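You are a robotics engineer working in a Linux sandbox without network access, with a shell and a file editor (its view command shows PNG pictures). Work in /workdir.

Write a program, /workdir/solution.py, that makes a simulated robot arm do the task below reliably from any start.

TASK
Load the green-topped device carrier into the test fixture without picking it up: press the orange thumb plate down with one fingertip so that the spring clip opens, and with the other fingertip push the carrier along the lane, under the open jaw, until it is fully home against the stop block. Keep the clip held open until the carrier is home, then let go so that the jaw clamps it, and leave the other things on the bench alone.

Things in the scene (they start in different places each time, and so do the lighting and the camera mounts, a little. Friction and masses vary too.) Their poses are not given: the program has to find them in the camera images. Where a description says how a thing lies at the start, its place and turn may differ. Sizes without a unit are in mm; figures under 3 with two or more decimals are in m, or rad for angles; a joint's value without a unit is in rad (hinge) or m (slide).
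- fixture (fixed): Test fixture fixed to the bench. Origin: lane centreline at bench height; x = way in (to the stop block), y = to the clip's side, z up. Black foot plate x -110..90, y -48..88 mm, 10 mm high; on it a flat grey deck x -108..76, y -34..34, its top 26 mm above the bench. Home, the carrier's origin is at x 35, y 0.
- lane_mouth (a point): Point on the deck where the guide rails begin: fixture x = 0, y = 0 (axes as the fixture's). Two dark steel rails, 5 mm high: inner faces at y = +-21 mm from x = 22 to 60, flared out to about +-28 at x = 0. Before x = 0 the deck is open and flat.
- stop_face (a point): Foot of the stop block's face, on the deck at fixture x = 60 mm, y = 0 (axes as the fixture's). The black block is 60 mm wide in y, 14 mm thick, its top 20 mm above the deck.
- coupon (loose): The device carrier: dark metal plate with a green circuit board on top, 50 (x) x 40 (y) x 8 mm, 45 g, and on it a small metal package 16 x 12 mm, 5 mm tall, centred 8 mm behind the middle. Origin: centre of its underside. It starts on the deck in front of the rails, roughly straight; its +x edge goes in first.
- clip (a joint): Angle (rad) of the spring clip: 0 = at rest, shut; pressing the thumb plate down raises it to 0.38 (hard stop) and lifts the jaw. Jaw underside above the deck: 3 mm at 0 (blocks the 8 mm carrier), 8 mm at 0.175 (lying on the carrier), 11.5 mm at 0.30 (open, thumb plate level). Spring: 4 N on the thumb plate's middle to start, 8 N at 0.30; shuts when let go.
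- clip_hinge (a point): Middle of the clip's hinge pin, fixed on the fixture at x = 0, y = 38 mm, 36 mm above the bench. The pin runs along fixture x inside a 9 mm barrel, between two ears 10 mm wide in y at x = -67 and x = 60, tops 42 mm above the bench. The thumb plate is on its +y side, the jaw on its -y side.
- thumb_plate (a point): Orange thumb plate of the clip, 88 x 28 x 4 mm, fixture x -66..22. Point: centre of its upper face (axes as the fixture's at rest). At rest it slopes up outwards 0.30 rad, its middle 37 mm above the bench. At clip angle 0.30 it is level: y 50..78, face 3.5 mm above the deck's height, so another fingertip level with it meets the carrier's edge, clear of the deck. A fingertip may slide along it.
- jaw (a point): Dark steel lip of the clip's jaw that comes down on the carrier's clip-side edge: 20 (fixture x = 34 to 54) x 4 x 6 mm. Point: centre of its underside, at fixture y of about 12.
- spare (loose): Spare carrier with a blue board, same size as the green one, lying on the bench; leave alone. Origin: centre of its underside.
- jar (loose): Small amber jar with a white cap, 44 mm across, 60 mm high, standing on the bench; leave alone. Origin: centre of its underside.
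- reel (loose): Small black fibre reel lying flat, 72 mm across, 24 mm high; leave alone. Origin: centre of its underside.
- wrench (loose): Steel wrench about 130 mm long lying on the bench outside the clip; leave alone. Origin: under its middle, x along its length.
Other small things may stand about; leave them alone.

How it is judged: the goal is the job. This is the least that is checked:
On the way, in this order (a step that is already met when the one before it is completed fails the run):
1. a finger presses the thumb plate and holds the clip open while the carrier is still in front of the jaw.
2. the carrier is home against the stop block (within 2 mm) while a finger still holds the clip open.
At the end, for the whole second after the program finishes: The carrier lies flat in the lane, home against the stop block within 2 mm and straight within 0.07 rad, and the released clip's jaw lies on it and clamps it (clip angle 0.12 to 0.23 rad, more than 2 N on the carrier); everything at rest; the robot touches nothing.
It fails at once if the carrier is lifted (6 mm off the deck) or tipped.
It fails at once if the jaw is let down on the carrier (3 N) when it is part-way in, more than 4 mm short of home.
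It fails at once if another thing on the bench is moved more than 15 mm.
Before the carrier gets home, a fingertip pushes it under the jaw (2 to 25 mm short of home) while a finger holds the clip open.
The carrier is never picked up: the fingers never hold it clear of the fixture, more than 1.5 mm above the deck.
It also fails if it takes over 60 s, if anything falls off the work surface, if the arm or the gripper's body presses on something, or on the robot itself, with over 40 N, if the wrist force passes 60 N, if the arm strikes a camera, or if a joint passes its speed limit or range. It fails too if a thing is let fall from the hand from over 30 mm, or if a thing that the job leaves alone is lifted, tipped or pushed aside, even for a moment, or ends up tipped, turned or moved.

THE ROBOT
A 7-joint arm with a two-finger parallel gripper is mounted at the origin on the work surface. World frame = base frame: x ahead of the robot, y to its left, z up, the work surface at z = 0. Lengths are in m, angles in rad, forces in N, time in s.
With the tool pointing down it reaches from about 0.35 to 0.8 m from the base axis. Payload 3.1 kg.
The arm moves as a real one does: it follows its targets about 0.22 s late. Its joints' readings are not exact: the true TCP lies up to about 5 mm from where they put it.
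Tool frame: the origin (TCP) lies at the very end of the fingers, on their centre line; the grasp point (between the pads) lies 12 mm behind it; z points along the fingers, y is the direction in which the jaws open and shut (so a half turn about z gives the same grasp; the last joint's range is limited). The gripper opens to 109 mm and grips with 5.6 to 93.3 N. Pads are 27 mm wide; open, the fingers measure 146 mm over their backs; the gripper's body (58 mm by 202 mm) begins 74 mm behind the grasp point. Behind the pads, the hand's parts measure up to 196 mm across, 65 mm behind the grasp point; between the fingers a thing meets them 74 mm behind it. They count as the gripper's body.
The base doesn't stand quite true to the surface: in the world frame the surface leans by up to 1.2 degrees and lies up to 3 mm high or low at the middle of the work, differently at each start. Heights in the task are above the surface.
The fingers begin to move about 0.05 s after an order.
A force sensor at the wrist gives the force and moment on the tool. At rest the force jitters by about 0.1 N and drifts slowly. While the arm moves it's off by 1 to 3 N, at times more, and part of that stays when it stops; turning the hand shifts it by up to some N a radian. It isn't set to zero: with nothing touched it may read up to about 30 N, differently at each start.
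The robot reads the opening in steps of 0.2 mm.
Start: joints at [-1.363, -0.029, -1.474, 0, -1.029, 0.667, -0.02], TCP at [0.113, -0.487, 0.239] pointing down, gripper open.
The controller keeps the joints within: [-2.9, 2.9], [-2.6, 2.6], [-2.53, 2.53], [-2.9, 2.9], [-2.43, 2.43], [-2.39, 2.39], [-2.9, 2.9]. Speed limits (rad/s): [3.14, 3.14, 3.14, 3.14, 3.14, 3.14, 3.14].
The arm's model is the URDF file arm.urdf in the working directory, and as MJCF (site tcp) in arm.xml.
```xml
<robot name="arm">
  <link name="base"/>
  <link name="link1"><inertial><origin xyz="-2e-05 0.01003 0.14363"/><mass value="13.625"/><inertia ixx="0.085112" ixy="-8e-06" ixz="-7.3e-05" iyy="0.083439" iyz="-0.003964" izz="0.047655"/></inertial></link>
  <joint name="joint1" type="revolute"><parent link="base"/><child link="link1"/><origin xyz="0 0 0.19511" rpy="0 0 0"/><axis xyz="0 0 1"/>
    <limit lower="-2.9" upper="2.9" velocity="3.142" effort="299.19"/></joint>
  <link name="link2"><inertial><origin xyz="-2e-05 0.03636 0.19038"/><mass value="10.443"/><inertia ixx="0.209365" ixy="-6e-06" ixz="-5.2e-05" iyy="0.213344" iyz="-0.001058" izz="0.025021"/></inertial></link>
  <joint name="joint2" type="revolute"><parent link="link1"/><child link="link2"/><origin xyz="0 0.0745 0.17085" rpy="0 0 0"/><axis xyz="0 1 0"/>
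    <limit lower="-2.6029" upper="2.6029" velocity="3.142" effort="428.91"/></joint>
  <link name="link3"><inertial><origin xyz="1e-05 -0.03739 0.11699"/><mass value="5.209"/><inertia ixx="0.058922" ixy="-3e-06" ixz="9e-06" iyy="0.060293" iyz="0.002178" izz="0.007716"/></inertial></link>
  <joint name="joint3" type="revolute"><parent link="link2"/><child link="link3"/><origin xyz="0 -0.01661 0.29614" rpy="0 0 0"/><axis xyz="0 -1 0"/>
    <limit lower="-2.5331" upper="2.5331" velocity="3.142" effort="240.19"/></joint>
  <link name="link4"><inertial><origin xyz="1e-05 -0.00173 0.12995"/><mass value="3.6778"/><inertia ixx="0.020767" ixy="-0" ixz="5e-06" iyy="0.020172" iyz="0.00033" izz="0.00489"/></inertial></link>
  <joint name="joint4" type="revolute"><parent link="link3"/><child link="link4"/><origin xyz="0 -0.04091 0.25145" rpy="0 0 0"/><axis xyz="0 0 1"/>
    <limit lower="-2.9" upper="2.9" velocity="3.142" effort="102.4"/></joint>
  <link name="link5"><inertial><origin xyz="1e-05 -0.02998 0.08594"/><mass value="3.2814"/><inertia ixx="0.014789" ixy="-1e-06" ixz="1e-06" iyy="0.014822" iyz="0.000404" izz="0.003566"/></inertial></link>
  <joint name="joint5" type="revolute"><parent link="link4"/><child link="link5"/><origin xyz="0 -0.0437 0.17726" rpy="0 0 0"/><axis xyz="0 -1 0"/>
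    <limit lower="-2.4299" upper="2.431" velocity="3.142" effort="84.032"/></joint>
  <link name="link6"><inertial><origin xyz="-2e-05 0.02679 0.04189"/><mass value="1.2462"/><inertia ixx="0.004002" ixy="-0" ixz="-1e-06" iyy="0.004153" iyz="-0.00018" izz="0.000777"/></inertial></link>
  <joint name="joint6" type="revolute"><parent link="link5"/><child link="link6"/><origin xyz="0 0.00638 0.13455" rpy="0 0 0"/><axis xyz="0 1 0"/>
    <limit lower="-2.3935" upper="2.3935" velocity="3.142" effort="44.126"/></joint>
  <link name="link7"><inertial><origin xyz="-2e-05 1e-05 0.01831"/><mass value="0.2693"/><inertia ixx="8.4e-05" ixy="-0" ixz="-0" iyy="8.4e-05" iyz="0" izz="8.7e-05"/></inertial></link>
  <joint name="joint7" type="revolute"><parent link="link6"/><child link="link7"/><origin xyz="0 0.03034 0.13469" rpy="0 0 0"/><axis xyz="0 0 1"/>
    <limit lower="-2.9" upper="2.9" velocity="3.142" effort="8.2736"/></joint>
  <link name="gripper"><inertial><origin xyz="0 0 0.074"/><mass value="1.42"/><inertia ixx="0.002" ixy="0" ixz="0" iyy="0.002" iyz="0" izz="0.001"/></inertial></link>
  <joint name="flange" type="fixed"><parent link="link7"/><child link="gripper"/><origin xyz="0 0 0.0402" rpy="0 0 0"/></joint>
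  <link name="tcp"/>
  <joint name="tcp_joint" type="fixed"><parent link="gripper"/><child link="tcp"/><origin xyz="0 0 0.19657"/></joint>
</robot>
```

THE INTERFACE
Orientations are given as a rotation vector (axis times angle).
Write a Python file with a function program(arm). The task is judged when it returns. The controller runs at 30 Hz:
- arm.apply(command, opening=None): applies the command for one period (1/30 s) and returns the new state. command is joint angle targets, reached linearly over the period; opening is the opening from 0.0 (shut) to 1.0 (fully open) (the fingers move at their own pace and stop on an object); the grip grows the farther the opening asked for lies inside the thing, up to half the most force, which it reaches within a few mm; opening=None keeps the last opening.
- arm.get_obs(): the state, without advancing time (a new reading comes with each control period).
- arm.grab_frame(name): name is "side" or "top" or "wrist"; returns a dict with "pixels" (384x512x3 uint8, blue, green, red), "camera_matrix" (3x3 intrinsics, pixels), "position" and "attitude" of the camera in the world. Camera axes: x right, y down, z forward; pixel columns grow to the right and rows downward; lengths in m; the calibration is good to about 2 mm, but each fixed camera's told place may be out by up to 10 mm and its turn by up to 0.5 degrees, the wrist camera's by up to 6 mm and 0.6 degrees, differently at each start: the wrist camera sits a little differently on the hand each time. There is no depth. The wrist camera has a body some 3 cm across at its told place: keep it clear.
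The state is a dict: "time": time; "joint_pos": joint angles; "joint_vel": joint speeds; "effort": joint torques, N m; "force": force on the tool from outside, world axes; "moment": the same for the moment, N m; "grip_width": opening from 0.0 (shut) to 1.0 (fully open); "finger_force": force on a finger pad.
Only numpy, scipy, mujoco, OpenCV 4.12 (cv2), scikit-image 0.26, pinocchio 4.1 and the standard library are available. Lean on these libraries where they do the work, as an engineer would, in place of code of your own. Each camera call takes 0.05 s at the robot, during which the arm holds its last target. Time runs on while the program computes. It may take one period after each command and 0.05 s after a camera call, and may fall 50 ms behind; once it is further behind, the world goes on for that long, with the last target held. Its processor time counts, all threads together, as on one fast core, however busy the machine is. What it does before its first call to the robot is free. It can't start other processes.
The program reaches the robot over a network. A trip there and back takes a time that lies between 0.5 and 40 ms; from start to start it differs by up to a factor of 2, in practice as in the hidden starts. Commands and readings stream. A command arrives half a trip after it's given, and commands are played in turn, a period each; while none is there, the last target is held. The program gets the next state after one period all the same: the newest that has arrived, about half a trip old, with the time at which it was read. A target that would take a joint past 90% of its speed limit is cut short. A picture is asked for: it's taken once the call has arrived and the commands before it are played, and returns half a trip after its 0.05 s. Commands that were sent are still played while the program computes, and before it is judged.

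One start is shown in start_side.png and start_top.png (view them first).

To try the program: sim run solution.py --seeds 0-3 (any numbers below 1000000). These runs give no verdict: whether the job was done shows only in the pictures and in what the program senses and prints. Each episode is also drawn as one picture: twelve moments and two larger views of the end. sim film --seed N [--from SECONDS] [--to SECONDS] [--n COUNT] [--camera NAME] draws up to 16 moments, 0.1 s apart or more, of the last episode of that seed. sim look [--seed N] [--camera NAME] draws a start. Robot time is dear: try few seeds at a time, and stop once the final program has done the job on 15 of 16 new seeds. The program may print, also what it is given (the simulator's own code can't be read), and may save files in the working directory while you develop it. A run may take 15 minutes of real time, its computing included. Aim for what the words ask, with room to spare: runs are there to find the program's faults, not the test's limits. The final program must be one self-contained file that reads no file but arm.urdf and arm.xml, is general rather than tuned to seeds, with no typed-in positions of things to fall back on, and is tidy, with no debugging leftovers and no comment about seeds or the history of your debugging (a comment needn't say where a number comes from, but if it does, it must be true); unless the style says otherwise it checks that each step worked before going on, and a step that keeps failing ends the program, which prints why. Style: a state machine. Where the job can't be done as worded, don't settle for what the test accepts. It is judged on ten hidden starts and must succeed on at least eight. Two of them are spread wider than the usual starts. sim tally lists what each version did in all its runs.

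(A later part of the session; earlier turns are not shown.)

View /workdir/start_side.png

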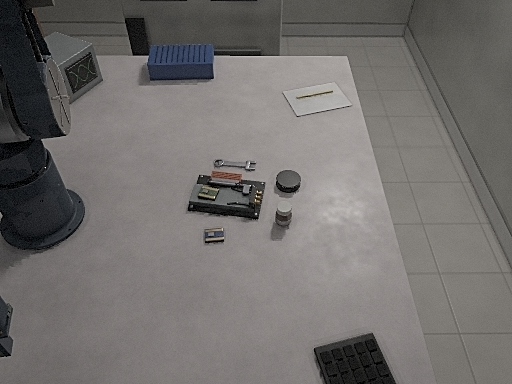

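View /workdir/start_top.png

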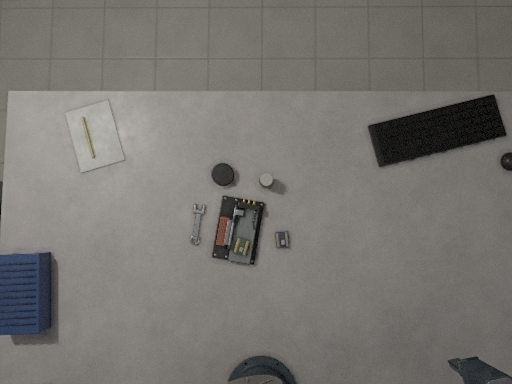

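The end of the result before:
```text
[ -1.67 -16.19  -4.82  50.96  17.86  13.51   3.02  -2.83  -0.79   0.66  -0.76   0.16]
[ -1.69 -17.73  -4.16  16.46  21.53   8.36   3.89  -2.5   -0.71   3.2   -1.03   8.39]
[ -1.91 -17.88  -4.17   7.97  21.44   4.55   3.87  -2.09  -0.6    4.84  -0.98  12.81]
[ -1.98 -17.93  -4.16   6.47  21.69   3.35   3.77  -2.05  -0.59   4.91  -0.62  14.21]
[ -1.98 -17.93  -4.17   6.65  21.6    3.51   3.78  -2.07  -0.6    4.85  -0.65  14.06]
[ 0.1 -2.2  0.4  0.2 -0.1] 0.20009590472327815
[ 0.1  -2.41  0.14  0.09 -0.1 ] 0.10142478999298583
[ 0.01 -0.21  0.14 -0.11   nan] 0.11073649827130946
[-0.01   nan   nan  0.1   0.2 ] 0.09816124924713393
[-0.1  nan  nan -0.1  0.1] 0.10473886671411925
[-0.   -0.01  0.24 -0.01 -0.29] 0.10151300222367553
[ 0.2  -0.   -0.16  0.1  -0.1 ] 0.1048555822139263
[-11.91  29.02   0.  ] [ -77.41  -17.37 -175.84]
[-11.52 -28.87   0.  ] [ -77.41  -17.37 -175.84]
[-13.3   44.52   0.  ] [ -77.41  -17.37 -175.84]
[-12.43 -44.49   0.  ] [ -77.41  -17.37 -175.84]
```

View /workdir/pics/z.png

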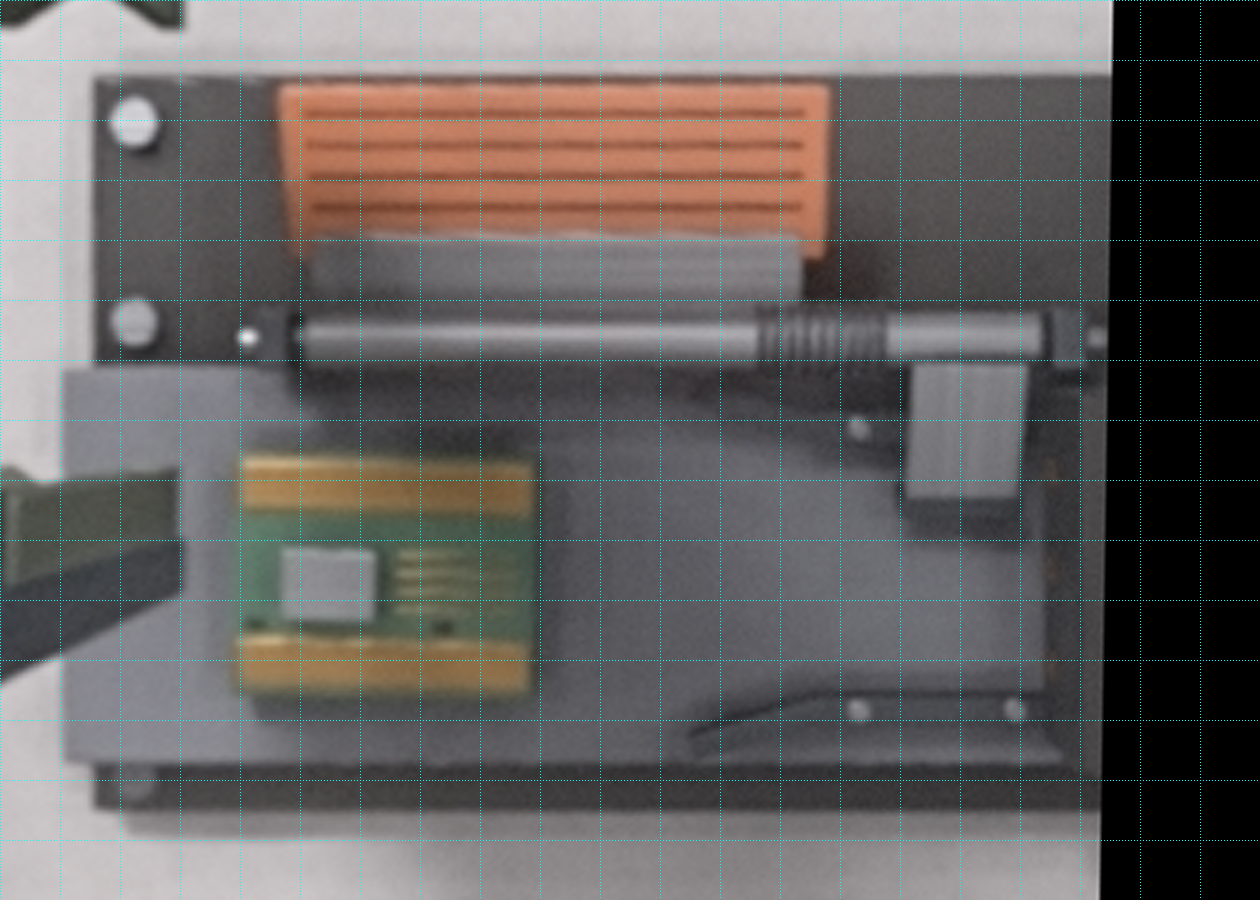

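```bash
cd /workdir; cat >> dev/a2.py <<'E'
a=rect(V[1],10); cv2.imwrite('pics/z.png',a)
lab=cv2.cvtColor(V[4]['pixels'],cv2.COLOR_BGR2Lab)
hsv=cv2.cvtColor(V[4]['pixels'],cv2.COLOR_BGR2HSV)
c=lambda a:cv2.resize(a[:260,150:380],None,fx=2.3,fy=2.3)
cv2.imwrite('pics/z2.png',np.hstack([c(np.clip((lab[...,1].astype(int)-128)*3+128,0,255).astype(np.uint8)),c(np.clip((lab[...,2].astype(int)-128)*3+128,0,255).astype(np.uint8)),c(hsv[...,1])]))
for n,(u,v) in dict(orange=(195,130),gold=(280,180),green=(292,155),deck=(300,100),pad=(283,235),table=(420,200)).items(): print(n,lab[v,u],hsv[v,u])
E
python dev/a2.py | tail -6
```

View /workdir/pics/z.png

View /workdir/pics/z2.png

```text
orange [119 148 150] [  8 130 153]
gold [106 135 152] [ 16 134 122]
green [ 85 119 133] [70 55 83]
deck [102 129 124] [120  15 100]
pad [ 79 125 132] [43 24 74]
table [210 130 128] [175   7 209]
```

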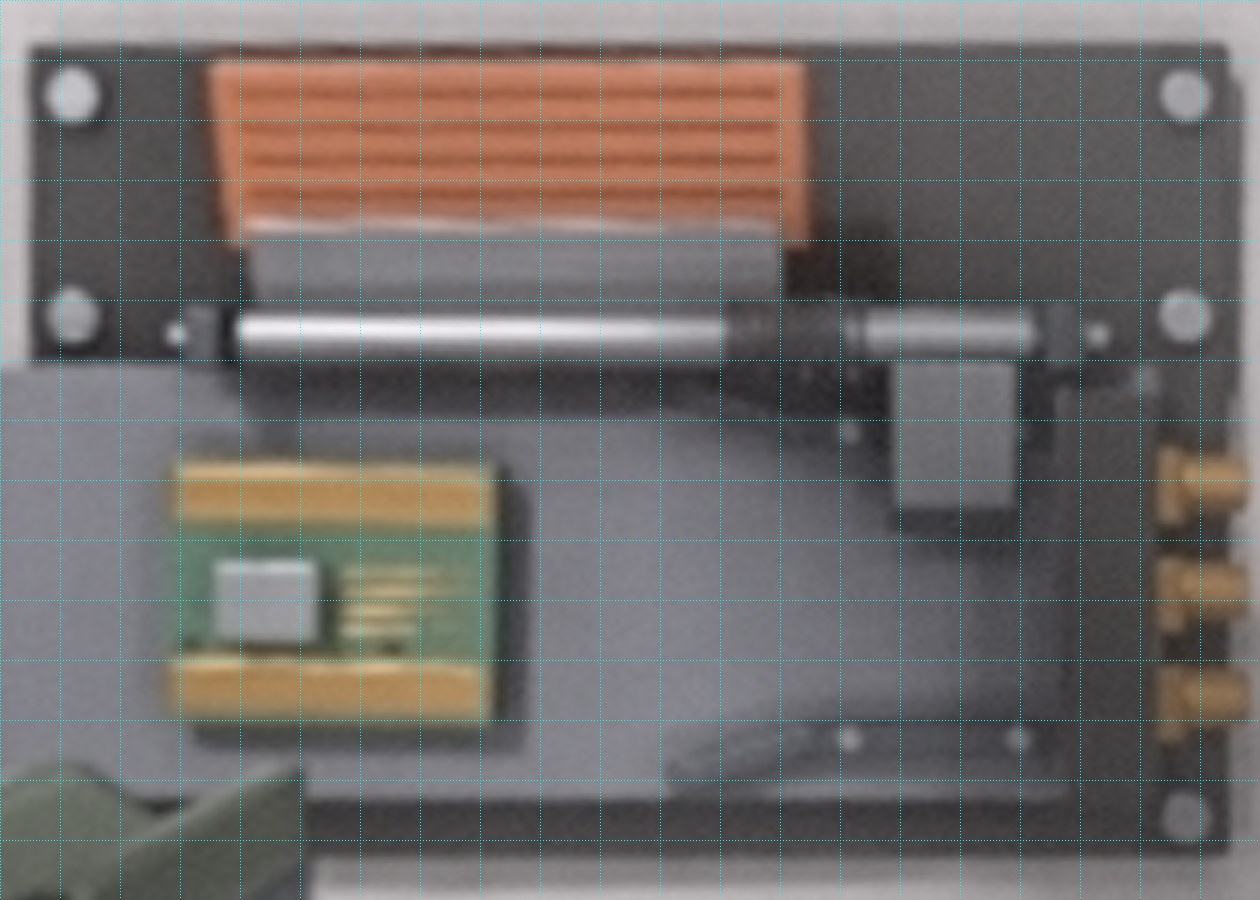

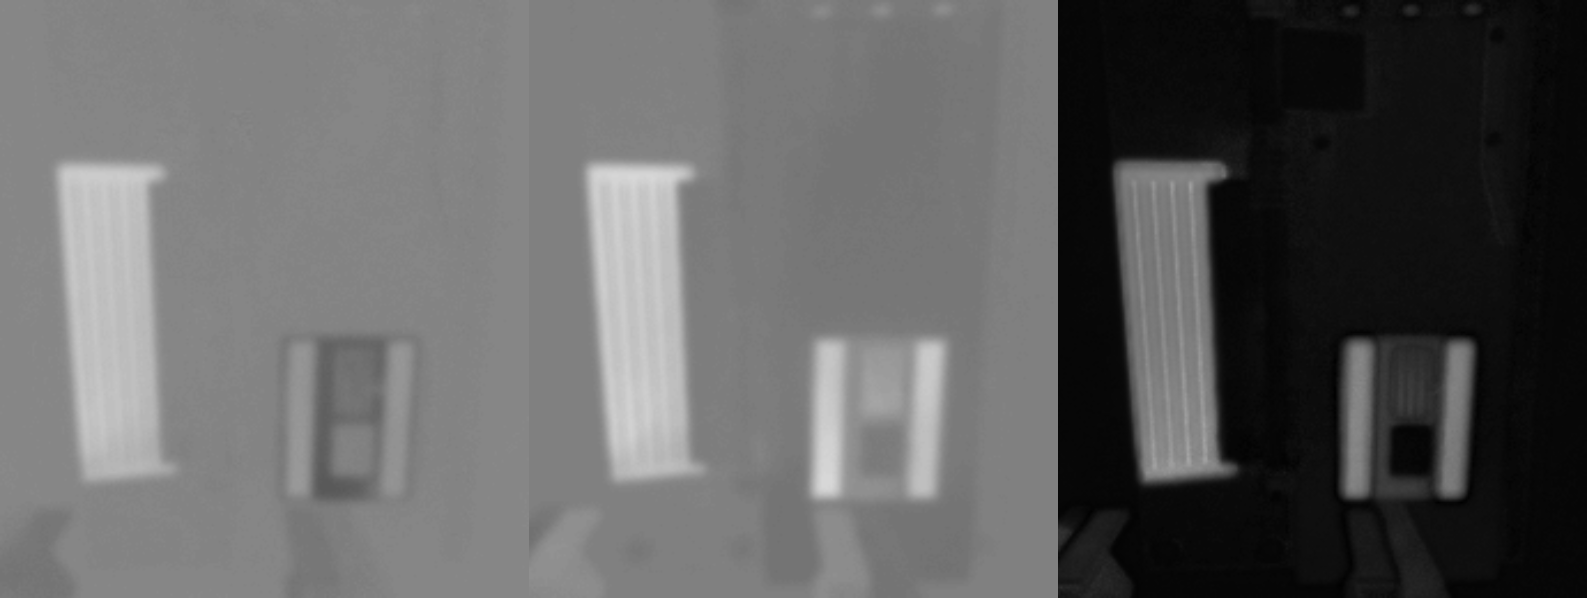

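```bash
cd /workdir; cat > solution.py <<'E'
"""Load the device carrier into the spring-clip fixture.

One fingertip (the presser) holds the thumb plate down while the other (the pusher) slides the
carrier home. The carrier may start behind the end of the plate, so the hand begins turned, with
the presser ahead, and steers with a corner of the pusher; it squares up before the lane.

Lengths are in m and angles in rad. Unless said otherwise, places are in the fixture's frame.
A hand pose is (x, y, z, yaw, opening), a carrier pose is (x, y, yaw).
"""
from collections import deque

import cv2
import mujoco
import numpy as np
from scipy.ndimage import gaussian_filter, map_coordinates
from scipy.optimize import least_squares
from scipy.spatial.transform import Rotation

MM = 1e-3

# Robot
RATE = 30
MAX_OPENING = 109 * MM
TIP_HALF_WIDTH = 13.5 * MM
TIP_THICKNESS = 15.5 * MM
FINGER_LEAD = 5                 # periods by which the fingers answer sooner than the arm
SETTLE_TIME = 0.5
HAND_DOWN = np.diag([-1.0, 1.0, -1.0, 1.0])     # wrist camera towards the stop block

# Fixture and carrier
DECK_Z = 26 * MM
HINGE = np.array([0, 38, 36]) * MM
PLATE_MIDDLE = np.array([-22, 64, 37]) * MM
PLATE_LEVEL_ANGLE = 0.30
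PLATE_LEVEL_Z = DECK_Z + 3.5 * MM
CLIP_STOP_ANGLE = 0.38
CLAMP_ANGLES = (0.12, 0.23)
JAW_X = 34 * MM
HOME_X = 35 * MM
CARRIER_HALF_LENGTH = 25 * MM
CARRIER_TOP = DECK_Z + 8 * MM
STRIP_X, STRIP_IN, STRIP_OUT = 24 * MM, 10 * MM, 19 * MM    # gold strips on the carrier's board

# Plan
SURVEY_POSES = [(-0.070, 0.020, 0.160, 0.0, MAX_OPENING),
                (-0.045, -0.040, 0.130, 1.1, MAX_OPENING),
                (-0.045, 0.080, 0.130, -1.1, MAX_OPENING),
                (-0.095, 0.030, 0.100, 0.0, MAX_OPENING)]
INSPECT_POSE = (-0.045, -0.020, 0.085, 0.0, MAX_OPENING)
HOVER_Z = 50 * MM
PRESSER_Y = 63 * MM             # the presser's inner face
PRESSER_MIN_X = -57 * MM        # its front face, far enough ahead to stand on the plate
PRESSER_LEAD = 12 * MM          # least lead over the pusher while the pusher's corner steers
STOP_Z = PLATE_LEVEL_Z - (PRESSER_Y - HINGE[1]) * (CLIP_STOP_ANGLE - PLATE_LEVEL_ANGLE)
STOP_CLEARANCE = 1.5 * MM       # held this far above the clip's hard stop
GAP = 3 * MM                    # between pusher and carrier when not pushing
STEER_X = -26 * MM              # the carrier's x at the end of steering
ENTRY_X = -7 * MM               # and where it is checked before the narrow part of the lane
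STEER_STROKE = 20 * MM
FRICTION_RADIUS = 26 * MM       # ratio of the carrier's friction moment to its friction force
HOME_TOLERANCE = 1.2 * MM

# Forces, N
STOP_FORCE = 15.0
HOLD_FORCE = 3.0
SEAT_FORCE = 6.0
JAM_FORCE = 22.0
BUMP_FORCE = 8.0

MAX_FAILURES = 3


class StepFailed(Exception):
    """A step did not work; `resume` is the state to try again from, or None to give up."""

    def __init__(self, why, resume=None):
        super().__init__(why)
        self.resume = resume


# ---------------------------------------------------------------- geometry

def transform(position=(0, 0, 0), rotvec=(0, 0, 0)):
    matrix = np.eye(4)
    matrix[:3, :3] = Rotation.from_rotvec(rotvec).as_matrix()
    matrix[:3, 3] = position
    return matrix


def moved(matrix, points):
    return points @ matrix[:3, :3].T + matrix[:3, 3]


def carrier_frame(carrier):
    return transform((carrier[0], carrier[1], CARRIER_TOP), (0, 0, carrier[2]))


def rear_point(carrier, side=0.0):
    """The point of the carrier's rear edge that lies `side` to the left of its middle."""
    return moved(carrier_frame(carrier), np.array([-CARRIER_HALF_LENGTH, side, 0]))[:2]


def straddle(pusher, z, lead=0.0):
    """Hand pose with the pusher's inner front corner at `pusher` and the presser on the plate."""
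    presser = np.array([max(pusher[0] + lead, PRESSER_MIN_X), PRESSER_Y])
    across = presser - pusher
    yaw = np.arctan2(-across[0], across[1])
    middle = (presser + pusher) / 2 - TIP_HALF_WIDTH * np.array([np.cos(yaw), np.sin(yaw)])
    return np.array([*middle, z, yaw, np.linalg.norm(across)])


def ease(s):
    return s * s * (3 - 2 * s)


# ---------------------------------------------------------------- vision

class View:
    """A picture and its camera. `mount` arguments correct the camera's told pose."""

    def __init__(self, frame):
        self.matrix = np.asarray(frame["camera_matrix"])
        self.pose = transform(frame["position"], frame["attitude"])
        lab = cv2.cvtColor(frame["pixels"], cv2.COLOR_BGR2Lab).astype(np.float32)
        self.darkness = -np.log(gaussian_filter(lab[..., 0], 0.6) + 20)
        self.redness = gaussian_filter(lab[..., 1], 0.6)
        self.yellowness = gaussian_filter(lab[..., 2], 0.6)
        self.last_row = lab.shape[0] - 1

    def project(self, points, frame, mount=np.eye(4)):
        rays = moved(np.linalg.inv(self.pose @ mount) @ frame, points) @ self.matrix.T
        return rays[..., :2] / rays[..., 2:]

    def on_plane(self, pixels, z):
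        """World points at height z that are seen at these pixels."""
        rays = np.c_[pixels, np.ones(len(pixels))] @ np.linalg.inv(self.matrix).T
        rays = rays @ self.pose[:3, :3].T
        return self.pose[:3, 3] + rays * (z - self.pose[2, 3]) / rays[:, 2:]


def sample(image, pixels):
    return map_coordinates(image, [pixels[..., 1], pixels[..., 0]], order=1, mode="nearest")


class Outline:
    """Points along straight edges, each with the thing on its right when seen from above."""

    def __init__(self, segments, channel, contrast):
        self.channel, self.contrast = channel, contrast
        points, steps = [], []
        for start, end in np.asarray(segments, float):
            length = np.linalg.norm(end - start)
            step = (end - start) / length
            for along in np.linspace(2.5 * MM, length - 2.5 * MM, max(4, int(length / (3 * MM)))):
                points.append(start + along * step)
                steps.append(step * MM)
        self.points, self.steps = np.array(points), np.array(steps)

    def match(self, view, frame, mount, reach):
        """Look for the edges within `reach` pixels: (model points, pixels found, normals)."""
        image = getattr(view, self.channel)
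        pixels = view.project(self.points, frame, mount)
        along = view.project(self.points + self.steps, frame, mount) - pixels
        normals = np.c_[along[:, 1], -along[:, 0]] / np.linalg.norm(along, axis=1, keepdims=True)
        offsets = np.arange(-reach, reach + 0.05, 0.1)
        middles = pixels[:, None] + offsets[:, None] * normals[:, None]
        half = 0.75 * normals[:, None]
        drop = sample(image, middles - half) - sample(image, middles + half)
        # The first strong edge from the inside is the thing's; a later one may be its shadow's.
        inner = drop[:, 1:-1]
        peaks = (inner >= drop[:, :-2]) & (inner > drop[:, 2:])
        peaks &= inner > np.maximum(0.6 * drop.max(axis=1, keepdims=True), self.contrast)
        found = middles[np.arange(len(pixels)), peaks.argmax(axis=1) + 1]
        inside = np.all((found > 3) & (found < (image.shape[1] - 4, view.last_row)), axis=1)
        good = peaks.any(axis=1) & inside
        return self.points[good], found[good], normals[good]


def fit_outline(outline, views, place, guess, spread, reaches):
    """Fit parameters so that the outline lies on the pictures' edges.

    `place` maps the parameters to (outline's frame, camera mount); `spread` is how far each may
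    plausibly lie from `guess`. Returns them, and per view how many points fit within a pixel.
    """
    guess, spread = np.asarray(guess, float), np.asarray(spread, float)

    def errors(params):
        frame, mount = place(params)
        return [np.sum((view.project(points, frame, mount) - found) * normals, axis=1)
                for view, (points, found, normals) in zip(views, matches)]

    def residuals(params):
        # The weights apply to the edges only, so that the prior keeps its strength.
        return np.r_[np.concatenate(errors(params)) * weights, (params - guess) / spread]

    params = guess
    for reach in reaches:
        matches = [outline.match(view, *place(params), reach) for view in views]
        for scale in (reach / 2, reach / 4, reach / 8):
            weights = 1 / np.hypot(np.concatenate(errors(params)), scale) / 2
            params = least_squares(residuals, params, x_scale=spread, max_nfev=3).x
    return params, [int(np.sum(np.abs(error) < 1)) for error in errors(params)]


def rectangle(x0, x1, y0, y1):
    corners = [(x0, y0, 0), (x0, y1, 0), (x1, y1, 0), (x1, y0, 0)]
    return list(zip(corners, corners[1:] + corners[:1]))


# The foot plate's top rim, without the parts that the deck and the connectors hide.
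FOOT = Outline(np.array([((-110, 45, 10), (-110, 88, 10)), ((-110, 88, 10), (90, 88, 10)),
                         ((90, 88, 10), (90, 35, 10)), ((90, -28, 10), (90, -48, 10)),
                         ((90, -48, 10), (-110, -48, 10))]) * MM, "darkness", 0.08)
STRIPS = Outline(rectangle(-STRIP_X, STRIP_X, STRIP_IN, STRIP_OUT)
                 + rectangle(-STRIP_X, STRIP_X, -STRIP_OUT, -STRIP_IN), "yellowness", 2.0)
# The thumb plate's outer edge, from the hinge, with the plate level.
PLATE_EDGE = Outline(np.array([((-66, 40, -6.5), (22, 40, -6.5))]) * MM, "redness", 2.0)


def spot_fixture(view):
    """Rough pose of the fixture in the world, from its orange plate and dark foot, or None."""
    red = view.redness - np.median(view.redness)
    count, labels = cv2.connectedComponents((red > 9).astype(np.uint8))
    foot = np.mgrid[-105:90:10, -45:88:10, 10:11].reshape(3, -1).T * MM
    candidates = []
    for label in range(1, count):
        blob = labels == label
        rows, columns = np.nonzero(blob & (red > red[blob].max() / 2))
        if len(rows) < 50:
            continue
        points = view.on_plane(np.c_[columns, rows], PLATE_MIDDLE[2])
        middle = points.mean(axis=0)
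        variances, axes = np.linalg.eigh(np.cov(points[:, :2].T))
        width, length = np.sqrt(12 * np.abs(variances))
        if not (65 * MM < length < 110 * MM and 14 * MM < width < 42 * MM):
            continue
        for x, y in (axes[:, 1], -axes[:, 1]):
            frame = transform(middle, (0, 0, np.arctan2(y, x))) @ transform(-PLATE_MIDDLE)
            candidates.append((sample(view.darkness, view.project(foot, frame)).mean(), frame))
    return max(candidates, key=lambda candidate: candidate[0])[1] if candidates else None


def fit_fixture(views, rough):
    """The fixture's pose and the wrist camera's mount, from views at several turns of the hand."""
    def place(p):
        return rough @ transform(p[:3], p[3:6]), transform(p[6:9], p[9:])

    spread = [0.01] * 3 + [0.015, 0.015, 0.05] + [0.003] * 3 + [0.006] * 3
    params, fitting = fit_outline(FOOT, views, place, np.zeros(12), spread, (16, 10, 6, 4, 4))
    return place(params) if min(fitting) > 0.35 * len(FOOT.points) else None


def find_carrier(view, fixture, mount):
    """Pose of the carrier on the deck, from the two gold strips of its board, or None."""
    x, y = np.meshgrid(np.arange(-120, 69) * MM, np.arange(-44, 45) * MM)
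    grid = np.dstack([x, y, np.full_like(x, CARRIER_TOP)])
    deck = sample(view.yellowness, view.project(grid, fixture, mount))
    half = 30
    u, v = np.meshgrid(*[np.arange(-half, half + 1) * MM] * 2)
    best, guess = 0.45, None
    for yaw in np.arange(-0.5, 0.51, 0.05):
        along = np.abs(u * np.cos(yaw) + v * np.sin(yaw))
        across = np.abs(v * np.cos(yaw) - u * np.sin(yaw))
        strips = (along < STRIP_X) & (across > STRIP_IN) & (across < STRIP_OUT)
        scores = cv2.matchTemplate(deck, strips.astype(np.float32), cv2.TM_CCOEFF_NORMED)
        _, score, _, (column, row) = cv2.minMaxLoc(scores)
        if score > best:
            best, guess = score, (x[0, column + half], y[row + half, 0], yaw)
    if guess is None:
        return None
    carrier, (fitting,) = fit_outline(STRIPS, [view], lambda p: (fixture @ carrier_frame(p), mount),
                                      guess, (0.005, 0.005, 0.1), (5, 3))
    return carrier if fitting > 0.45 * len(STRIPS.points) else None


def find_clip_angle(view, fixture, mount):
    def place(p):
        return fixture @ transform(HINGE, (PLATE_LEVEL_ANGLE - p[0], 0, 0)), mount

    (angle,), (fitting,) = fit_outline(PLATE_EDGE, [view], place, [0.15], [0.3], (8, 4))
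    return angle if fitting > 0.4 * len(PLATE_EDGE.points) else None


# ---------------------------------------------------------------- motion

class Robot:
    """Moves the hand in the frame `self.frame` and reports the force on it in that frame."""

    def __init__(self, arm):
        self.model = mujoco.MjModel.from_xml_path("arm.xml")
        self.data = mujoco.MjData(self.model)
        self.arm = arm
        self.state = arm.get_obs()
        self.joints = np.array(self.state["joint_pos"])
        self.frame = np.eye(4)
        self.target = None
        self.openings = deque([MAX_OPENING], maxlen=FINGER_LEAD + 1)
        self.forces = deque([self.state["force"]], maxlen=RATE)
        self.force_zero = np.array(self.state["force"])

    def tool_pose(self, joints):
        self.data.qpos[:] = joints
        mujoco.mj_kinematics(self.model, self.data)
        pose = transform(self.data.site("tcp").xpos)
        pose[:3, :3] = self.data.site("tcp").xmat.reshape(3, 3)
        return pose

    def solve(self, hand, joints):
        """Joint angles for a hand pose, by damped least squares starting from `joints`."""
        goal = self.frame @ transform(hand[:3], (0, 0, hand[3])) @ HAND_DOWN
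        jacobian = np.zeros((6, self.model.nv))
        for _ in range(100):
            pose = self.tool_pose(joints)
            error = np.r_[goal[:3, 3] - pose[:3, 3],
                          Rotation.from_matrix(goal[:3, :3] @ pose[:3, :3].T).as_rotvec()]
            if np.abs(error).max() < 1e-5:
                return joints
            mujoco.mj_comPos(self.model, self.data)
            mujoco.mj_jacSite(self.model, self.data, jacobian[:3], jacobian[3:], 0)
            step = jacobian.T @ np.linalg.solve(jacobian @ jacobian.T + 1e-4 * np.eye(6), error)
            joints = np.clip(joints + step / max(1, np.abs(step).max() / 0.2),
                             self.model.jnt_range[:, 0] + 0.05, self.model.jnt_range[:, 1] - 0.05)
        raise StepFailed("the pose needed is out of the arm's reach")

    def position(self):
        """Where the joints' readings put the TCP."""
        return (np.linalg.inv(self.frame) @ self.tool_pose(self.state["joint_pos"]))[:3, 3]

    def force(self, periods=2):
        return (np.mean(list(self.forces)[-periods:], axis=0) - self.force_zero) @ self.frame[:3, :3]

    def zero_force(self):
        self.force_zero = np.mean(list(self.forces)[-6:], axis=0)

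    def tick(self):
        self.openings.append(self.target[4])
        self.state = self.arm.apply(self.joints, min(self.openings[0] / MAX_OPENING, 1.0))
        self.forces.append(self.state["force"])

    def wait(self, seconds=SETTLE_TIME):
        for _ in range(round(seconds * RATE)):
            self.tick()

    def command(self, hand):
        self.joints = self.solve(hand, self.joints)
        self.target = np.array(hand)
        self.tick()

    def swing(self, hand):
        """Move through free space, in a straight line in joint space."""
        start, seed = self.joints, self.joints.copy()
        here, there = self.tool_pose(start)[:3, 3], moved(self.frame, np.array(hand[:3]))
        seed[0] += np.arctan2(there[1], there[0]) - np.arctan2(here[1], here[0])
        change = self.solve(hand, seed) - start
        self.target = np.array(hand)
        seconds = max(0.8, np.abs(change[:6]).max() / 0.8, abs(change[6]) / 1.4)
        for s in np.linspace(0, 1, round(seconds * RATE) + 1)[1:]:
            self.joints = start + ease(s) * change
            self.tick()
        self.wait(1.5 * SETTLE_TIME)

    def slide(self, hand, speed, until=None, shape=ease):
        """Move in a straight line. Returns True if it ended early because `until(force)` held."""
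        start, change = self.target, np.array(hand) - self.target
        distance = max(np.linalg.norm(change[:3]), 0.04 * abs(change[3]), abs(change[4]) / 2)
        for s in np.linspace(0, 1, max(6, round(distance / speed * RATE)) + 1)[1:]:
            self.command(start + shape(s) * change)
            if until and until(self.force()):
                return True
        return False

    def feel(self, hand, speed, until):
        """Move at an even speed; the TCP's place once `until(force)` holds, else None."""
        touched = self.slide(hand, speed, until, shape=lambda s: s)
        return self.position() if touched else None

    def shifted(self, x=0.0, z=0.0):
        return self.target + (x, 0, z, 0, 0)

    def wrist_view(self):
        """A wrist picture, of which only the part beyond the fingertips counts."""
        view = View(self.arm.grab_frame("wrist"))
        beyond_tips = np.array([-TIP_HALF_WIDTH - 6 * MM, 0, 0])
        view.last_row = view.project(beyond_tips, self.tool_pose(self.joints))[1]
        return view


# ---------------------------------------------------------------- the job

def jammed(force):
    return np.hypot(force[0], force[1]) > JAM_FORCE or force[2] > JAM_FORCE


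def bumped(force):
    return np.linalg.norm(force) > BUMP_FORCE


class Loader:
    """The state machine. Each state does a step, checks it and returns the next state."""

    def __init__(self, arm):
        self.robot = Robot(arm)
        self.fixture = self.mount = self.carrier = self.hold_z = None

    def run(self):
        state, failures = self.find_fixture, {}
        while state:
            name = state.__name__
            try:
                state = state()
            except StepFailed as failure:
                failures[name] = failures.get(name, 0) + 1
                print(f"{name}: {failure}")
                if failure.resume is None or failures[name] >= MAX_FAILURES:
                    print(f"Giving up in {name}: {failure}")
                    return
                state = failure.resume
        print("The carrier is home and clamped.")

    # States

    def find_fixture(self):
        """Find the fixture roughly with a fixed camera."""
        for camera in ("top", "side"):
            rough = spot_fixture(View(self.robot.arm.grab_frame(camera)))
            if rough is not None:
                self.robot.frame = rough
                return self.survey
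        raise StepFailed("no fixed camera sees the thumb plate", self.find_fixture)

    def survey(self):
        """Measure the fixture, and where the wrist camera really sits, from close by."""
        robot, views = self.robot, []
        for hand in SURVEY_POSES:
            robot.swing(hand)
            views.append(robot.wrist_view())
            if len(views) == 1:
                rough = spot_fixture(views[0])
                if rough is None:
                    raise StepFailed("the wrist camera does not see the thumb plate", self.survey)
                robot.frame = rough
        fit = fit_fixture(views, rough)
        if fit is None:
            raise StepFailed("the fixture's outline does not fit the pictures", self.survey)
        self.fixture, self.mount = fit
        robot.frame = self.fixture
        return self.approach

    def approach(self):
        """Bring the presser over the thumb plate and the pusher behind the carrier."""
        robot = self.robot
        self.see_carrier(self.approach)
        if self.carrier[0] + CARRIER_HALF_LENGTH > JAW_X:
            raise StepFailed("the carrier is not in front of the jaw")
        hand = self.plan_stroke(HOVER_Z)[0]
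        robot.swing(hand + (0, 0, 8 * MM, 0, 0))
        robot.zero_force()
        if robot.slide(hand, 0.02, bumped):
            self.lift_off()
            raise StepFailed("the hand met something above the fixture", self.survey)
        return self.open_clip

    def open_clip(self):
        """Press the plate to its hard stop, which gives the true height, then ease off."""
        robot = self.robot

        def at(z):
            return robot.shifted(z=z - robot.target[2])

        def stopped(force):
            return force[2] > STOP_FORCE

        contact = robot.feel(at(STOP_Z), 0.010, lambda force: force[2] > 2.0)
        if contact is not None:
            robot.slide(at(contact[2] - 8 * MM), 0.012, stopped)
            contact = robot.feel(at(STOP_Z - 9 * MM), 0.003, stopped)
        if contact is None or contact[2] > STOP_Z + 8 * MM:
            self.lift_off()
            raise StepFailed("the clip's stop is not where it should be", self.approach)
        self.hold_z = contact[2] + STOP_CLEARANCE
        robot.command(at(self.hold_z))
        robot.wait()
        if not HOLD_FORCE < robot.force(5)[2] < STOP_FORCE:
            self.lift_off()
            raise StepFailed("the clip's spring is not felt", self.approach)
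        return self.advance

    def advance(self):
        """Push the carrier one stroke towards the lane's centre line."""
        robot, before = self.robot, self.carrier
        if before[0] > ENTRY_X - 4 * MM:
            return self.push_home
        start, end = self.plan_stroke(self.hold_z)
        blocked = robot.slide(start, 0.02, jammed) or robot.slide(end, 0.016, jammed)
        self.back_off(blocked)
        self.check_clip_held()
        self.see_carrier(self.advance)
        if blocked or self.carrier[0] < before[0] + 2 * MM:
            raise StepFailed("the carrier did not advance freely", self.advance)
        return self.advance

    def push_home(self):
        """Push the carrier under the jaw until the stop block is felt, and see that it is home."""
        robot = self.robot
        start = self.flat_push(self.carrier, self.hold_z, GAP)
        home = self.flat_push((HOME_X, 0, 0), self.hold_z)
        near, beyond = home.copy(), home.copy()
        near[0] = max(home[0] - 6 * MM, start[0])
        beyond[0] += 5 * MM
        contact = None
        blocked = robot.slide(start, 0.02, jammed) or robot.slide(near, 0.016, jammed)
        if not blocked:
            robot.feel(robot.shifted(x=2 * MM), 0.004, jammed)
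            drag = robot.force(8)[0]
            contact = robot.feel(beyond, 0.003, lambda force: force[0] < drag - SEAT_FORCE)
        self.back_off(True)
        self.check_clip_held()
        self.see_carrier(self.push_home)
        if contact is None or abs(self.carrier[0] - HOME_X) > HOME_TOLERANCE:
            raise StepFailed(f"not seated: {(HOME_X - self.carrier[0]) / MM:.1f} mm short",
                             self.push_home)
        return self.release

    def release(self):
        """Let the jaw down gently and take the hand away."""
        self.robot.slide(self.robot.shifted(z=8 * MM), 0.008)
        self.lift_off()
        return self.inspect

    def inspect(self):
        """See that the carrier has stayed home and that the jaw lies on it."""
        self.robot.swing(INSPECT_POSE)
        view = self.see_carrier(self.inspect)
        angle = find_clip_angle(view, self.fixture, self.mount)
        short = HOME_X - self.carrier[0]
        if abs(short) > 2 * MM or abs(self.carrier[2]) > 0.07:
            raise StepFailed(f"the carrier lies {short / MM:.1f} mm short of home, "
                             f"turned by {self.carrier[2]:.2f} rad", self.inspect)
        if angle is None or not CLAMP_ANGLES[0] < angle < CLAMP_ANGLES[1]:
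            raise StepFailed(f"the jaw is not seen on the carrier (angle {angle})", self.inspect)
        return None

    # Helpers

    def see_carrier(self, resume):
        for _ in range(MAX_FAILURES):
            view = self.robot.wrist_view()
            carrier = find_carrier(view, self.fixture, self.mount)
            if carrier is not None:
                self.carrier = carrier
                return view
        raise StepFailed("the carrier is not seen on the deck", resume)

    def check_clip_held(self):
        if self.robot.force(5)[2] < HOLD_FORCE:
            raise StepFailed("the clip is no longer held open")

    @staticmethod
    def flat_push(carrier, z, gap=0.0):
        """Hand pose with the pusher's face square to the lane, amid the carrier's rear edge."""
        corners = np.array([rear_point(carrier, side * TIP_THICKNESS / 2) for side in (1, -1)])
        return straddle(np.array([corners[:, 0].min() - gap, corners[0, 1]]), z)

    def plan_stroke(self, z):
        """Hand poses at the start and at the end of the next stroke."""
        x, y, yaw = self.carrier
        to_go = STEER_X - x
        if to_go < 3 * MM:
            return self.flat_push(self.carrier, z, GAP), self.flat_push((ENTRY_X, 0, 0), z)
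        # A point contact beside the middle of the rear edge turns and shifts the carrier. Choose
        # the one that brings it straight onto the centre line, or as near as a stroke allows.
        stroke = to_go / np.ceil(to_go / STEER_STROKE)
        side = (CARRIER_HALF_LENGTH * (y + yaw * to_go / 2) + FRICTION_RADIUS ** 2 * yaw) / to_go
        share = min(1.0, 8 * MM / max(abs(side), 1e-9))
        side *= share
        kept = 1 - share * stroke / to_go
        goal = (x + stroke, y * kept, yaw * kept)
        lead = PRESSER_LEAD + max(0.0, -yaw) * PRESSER_Y
        return (straddle(rear_point(self.carrier, side) - (GAP, 0), z, lead),
                straddle(rear_point(goal, side), z, lead))

    def back_off(self, at_once):
        """Draw the pusher back from the carrier while the presser stays on the plate."""
        robot = self.robot
        if at_once:
            robot.command(robot.shifted(x=robot.position()[0] - robot.target[0]))
        else:
            robot.wait()
        robot.slide(robot.shifted(x=-GAP), 0.012)
        robot.wait()

    def lift_off(self):
        self.robot.slide(self.robot.shifted(z=HOVER_Z + 15 * MM - self.robot.target[2]), 0.04)
        self.robot.wait()


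def program(arm):
    cv2.setNumThreads(1)
    Loader(arm).run()
E
cat > dev/t1.py <<'E'
import sys,pickle,time; sys.path.insert(0,'.')
from solution import *
np.set_printoptions(precision=2,suppress=True,linewidth=160)
log,tr,O,yaw=pickle.load(open('data/ex_13652.pkl','rb'))
V=[View(f) for f in log]
for i in (0,1,3,4): r=spot_fixture(V[i]); print(None if r is None else (r[:3,3]*1e3,np.arctan2(r[1,0],r[0,0])))
W=[v for v,f in zip(V[3:],log[3:]) if f['name']=='wrist']
for w in W:w.last_row=210
r=spot_fixture(W[0])
for sel in ([0,1,5,6,3],[0,5,6,3],[0,5,6]):
    import solution
    def place(p): return r @ transform(p[:3], p[3:6]), transform(p[6:9], p[9:])
    t=time.process_time();p,n=fit_outline(FOOT,[W[i] for i in sel],place,np.zeros(12),[0.01] * 3 + [0.015, 0.015, 0.05] + [0.003] * 3 + [0.006] * 3,(16,10,6,4,4));print(p*1e3,n,len(FOOT.points),time.process_time()-t)
    if len(sel)==5:F,m=place(p)
for w in W:
    w.last_row=270;t=time.process_time();c=find_carrier(w,F,m);print(None if c is None else c*1e3,find_clip_angle(w,F,m),time.process_time()-t)
for i in range(2,11):
    lab=cv2.cvtColor(cv2.imread(f'pics/look_{i}.png'),cv2.COLOR_BGR2Lab)[...,1].astype(np.float32);a=gaussian_filter(lab,.6);a-=np.median(a)
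    print(a.max(),cv2.connectedComponentsWithStats((a>9).astype(np.uint8))[2][1:,4])
E
python dev/t1.py
```

```text
(array([522.22,  33.27,  -0.  ]), np.float64(0.3978099510214643))
(array([532.53,  14.2 ,  -0.  ]), np.float64(0.4029655888195445))
(array([522.6 ,  23.25,  -0.  ]), np.float64(0.4081668249683909))
(array([523.25,  23.06,   0.  ]), np.float64(0.4057328361168571))
[ 2.63 -7.82 -4.68 10.85 24.96 -1.36  4.14 -3.25 -1.36  1.33 -1.19  9.61] [120, 103, 96, 103, 107] 169 0.13545416200000004
[ 2.84 -7.65 -4.75 13.41 23.64  4.35  4.45 -3.23 -1.35  1.75 -1.62  4.3 ] [120, 96, 103, 107] 169 0.11092863300000011
[ 3.04 -7.57 -5.13 10.52 17.97  9.8   2.64 -2.92 -1.29  3.13  3.43  0.4 ] [120, 96, 103] 169 0.08828135400000003
[-52.27  -0.48 -31.53] None 0.018174795999999827
[-52.09  -0.69 -23.48] None 0.016447375999999903
[-52.11  -0.81 -37.5 ] None 0.01620864700000002
[-50.68  -0.77 -31.36] None 0.016007545999999984
[-50.87  -0.83 -25.81] None 0.01620491600000018
None 0.29401627922082024 0.009283273999999953
[-51.29  -0.14 -19.2 ] -0.12302636893483612 0.01648280599999996
17.208374 [226]
14.340515 [165]
16.706657 [223]
15.126724 [178]
17.572372 [235]
11.424316 [119]
15.678116 [198]
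15.236618 [201]
18.121185 [224]
```

```bash
cd /workdir; python - <<'E'
s=open('solution.py').read()
s=s.replace('-np.log(gaussian_filter(lab[..., 0], 0.6) + 20)','-gaussian_filter(lab[..., 0], 0.6)').replace('"darkness", 0.08','"darkness", 8.0')
s=s.replace('0.6 * drop.max','0.5 * drop.max')
a=s.index("# The thumb plate's outer edge");b=s.index("\n\ndef spot_fixture"); s=s[:a]+s[b:]
a=s.index("def find_clip_angle");b=s.index("# ---------------------------------------------------------------- motion"); s=s[:a]+s[b:]
s=s.replace('''        """Let the jaw down gently and take the hand away."""
        self.robot.slide(self.robot.shifted(z=8 * MM), 0.008)
        self.lift_off()
        return self.inspect
''','''        """Let the jaw down gently. The height at which the plate stays behind tells its angle."""
        robot, trace = self.robot, []
        robot.slide(robot.shifted(z=16 * MM), 0.008, shape=lambda s: s,
                    until=lambda force: trace.append((robot.position()[2], force[2])))
        heights, forces = np.array(trace).T
        self.lift_off()
        pressing = forces - robot.force(5)[2] > TOUCH_FORCE
        level_z = self.hold_z - STOP_CLEARANCE + PLATE_LEVEL_Z - STOP_Z
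        rise = heights[pressing.argmin()] - level_z
        angle = PLATE_LEVEL_ANGLE - rise / PLATE_RADIUS
        if not CLAMP_ANGLES[0] < angle < CLAMP_ANGLES[1]:
            raise StepFailed(f"the jaw is not on the carrier: clip angle {angle:.2f} rad")
        return self.inspect
''')
s=s.replace('''        view = self.see_carrier(self.inspect)
        angle = find_clip_angle(view, self.fixture, self.mount)
''','''        self.see_carrier(self.inspect)
''').replace('''        if angle is None or not CLAMP_ANGLES[0] < angle < CLAMP_ANGLES[1]:
            raise StepFailed(f"the jaw is not seen on the carrier (angle {angle})", self.inspect)
''','').replace("See that the carrier has stayed home and that the jaw lies on it.","See that the carrier has stayed home and straight.")
s=s.replace('''            view = self.robot.wrist_view()
            carrier = find_carrier(view, self.fixture, self.mount)''','''            carrier = find_carrier(self.robot.wrist_view(), self.fixture, self.mount)''').replace("                return view\n        raise","                return\n        raise")
s=s.replace("HINGE = np.array([0, 38, 36]) * MM","HINGE_Y = 38 * MM\nPLATE_RADIUS = 40 * MM          # from the hinge to the thumb plate's outer edge").replace("HINGE[1]","HINGE_Y")
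s=s.replace("STOP_FORCE = 15.0","TOUCH_FORCE = 2.0\nSTOP_FORCE = 15.0").replace("force[2] > 2.0","force[2] > TOUCH_FORCE")
open('solution.py','w').write(s)
E
sed -i 's/,find_clip_angle(w,F,m)//; /^for i in range(2,11)/,$d' dev/t1.py
cat >> dev/t1.py <<'E'
ims=[]
for w,f in zip(W,[f for f in log[3:] if f['name']=='wrist']):
    w.last_row=210
    im=cv2.resize(f['pixels'][:280,100:400],None,fx=2,fy=2)
    pts,fo,n=FOOT.match(w,F,m,4); e=((w.project(pts,F,m)-fo)*n).sum(1)
    for q,ee in zip(fo,e): cv2.circle(im,tuple(((q-(100,0))*2+.5).astype(int)),2,(0,255,0) if abs(ee)<.3 else (0,255,255) if abs(ee)<1 else (0,0,255),-1)
    ims.append(im)
cv2.imwrite('pics/z.png',np.vstack([np.hstack(ims[:3]),np.hstack([ims[3],ims[5],ims[6]])]))
E
python dev/t1.py
```

View /workdir/pics/z.png

```text
(array([522.22,  33.27,  -0.  ]), np.float64(0.3978099510214643))
(array([532.53,  14.2 ,  -0.  ]), np.float64(0.4029655888195445))
(array([522.6 ,  23.25,  -0.  ]), np.float64(0.4081668249683909))
(array([523.25,  23.06,   0.  ]), np.float64(0.4057328361168571))
[ 2.56 -7.72 -4.01 11.05 23.3  -1.13  3.95 -2.79 -1.17  2.32 -0.78  9.42] [120, 103, 97, 102, 107] 169 0.13624901300000003
[ 2.74 -7.56 -4.06 13.12 22.39  4.03  4.33 -2.78 -1.16  2.68 -1.43  4.16] [120, 97, 102, 107] 169 0.1092300020000001
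[ 2.93 -7.47 -4.09  8.53 18.48  9.35  2.74 -2.74 -1.15  3.21  3.03  0.25] [120, 97, 102] 169 0.08731857399999998
[-52.11  -0.46 -30.4 ] 0.011767593999999937
[-51.99  -0.63 -21.97] 0.01211627500000012
[-51.92  -0.73 -35.85] 0.011969055000000006
[-50.69  -0.65 -30.08] 0.011813964999999982
[-50.9   -0.71 -24.77] 0.011770823999999847
None 0.004892401999999851
[-51.11  -0.08 -19.94] 0.012064505000000114
```

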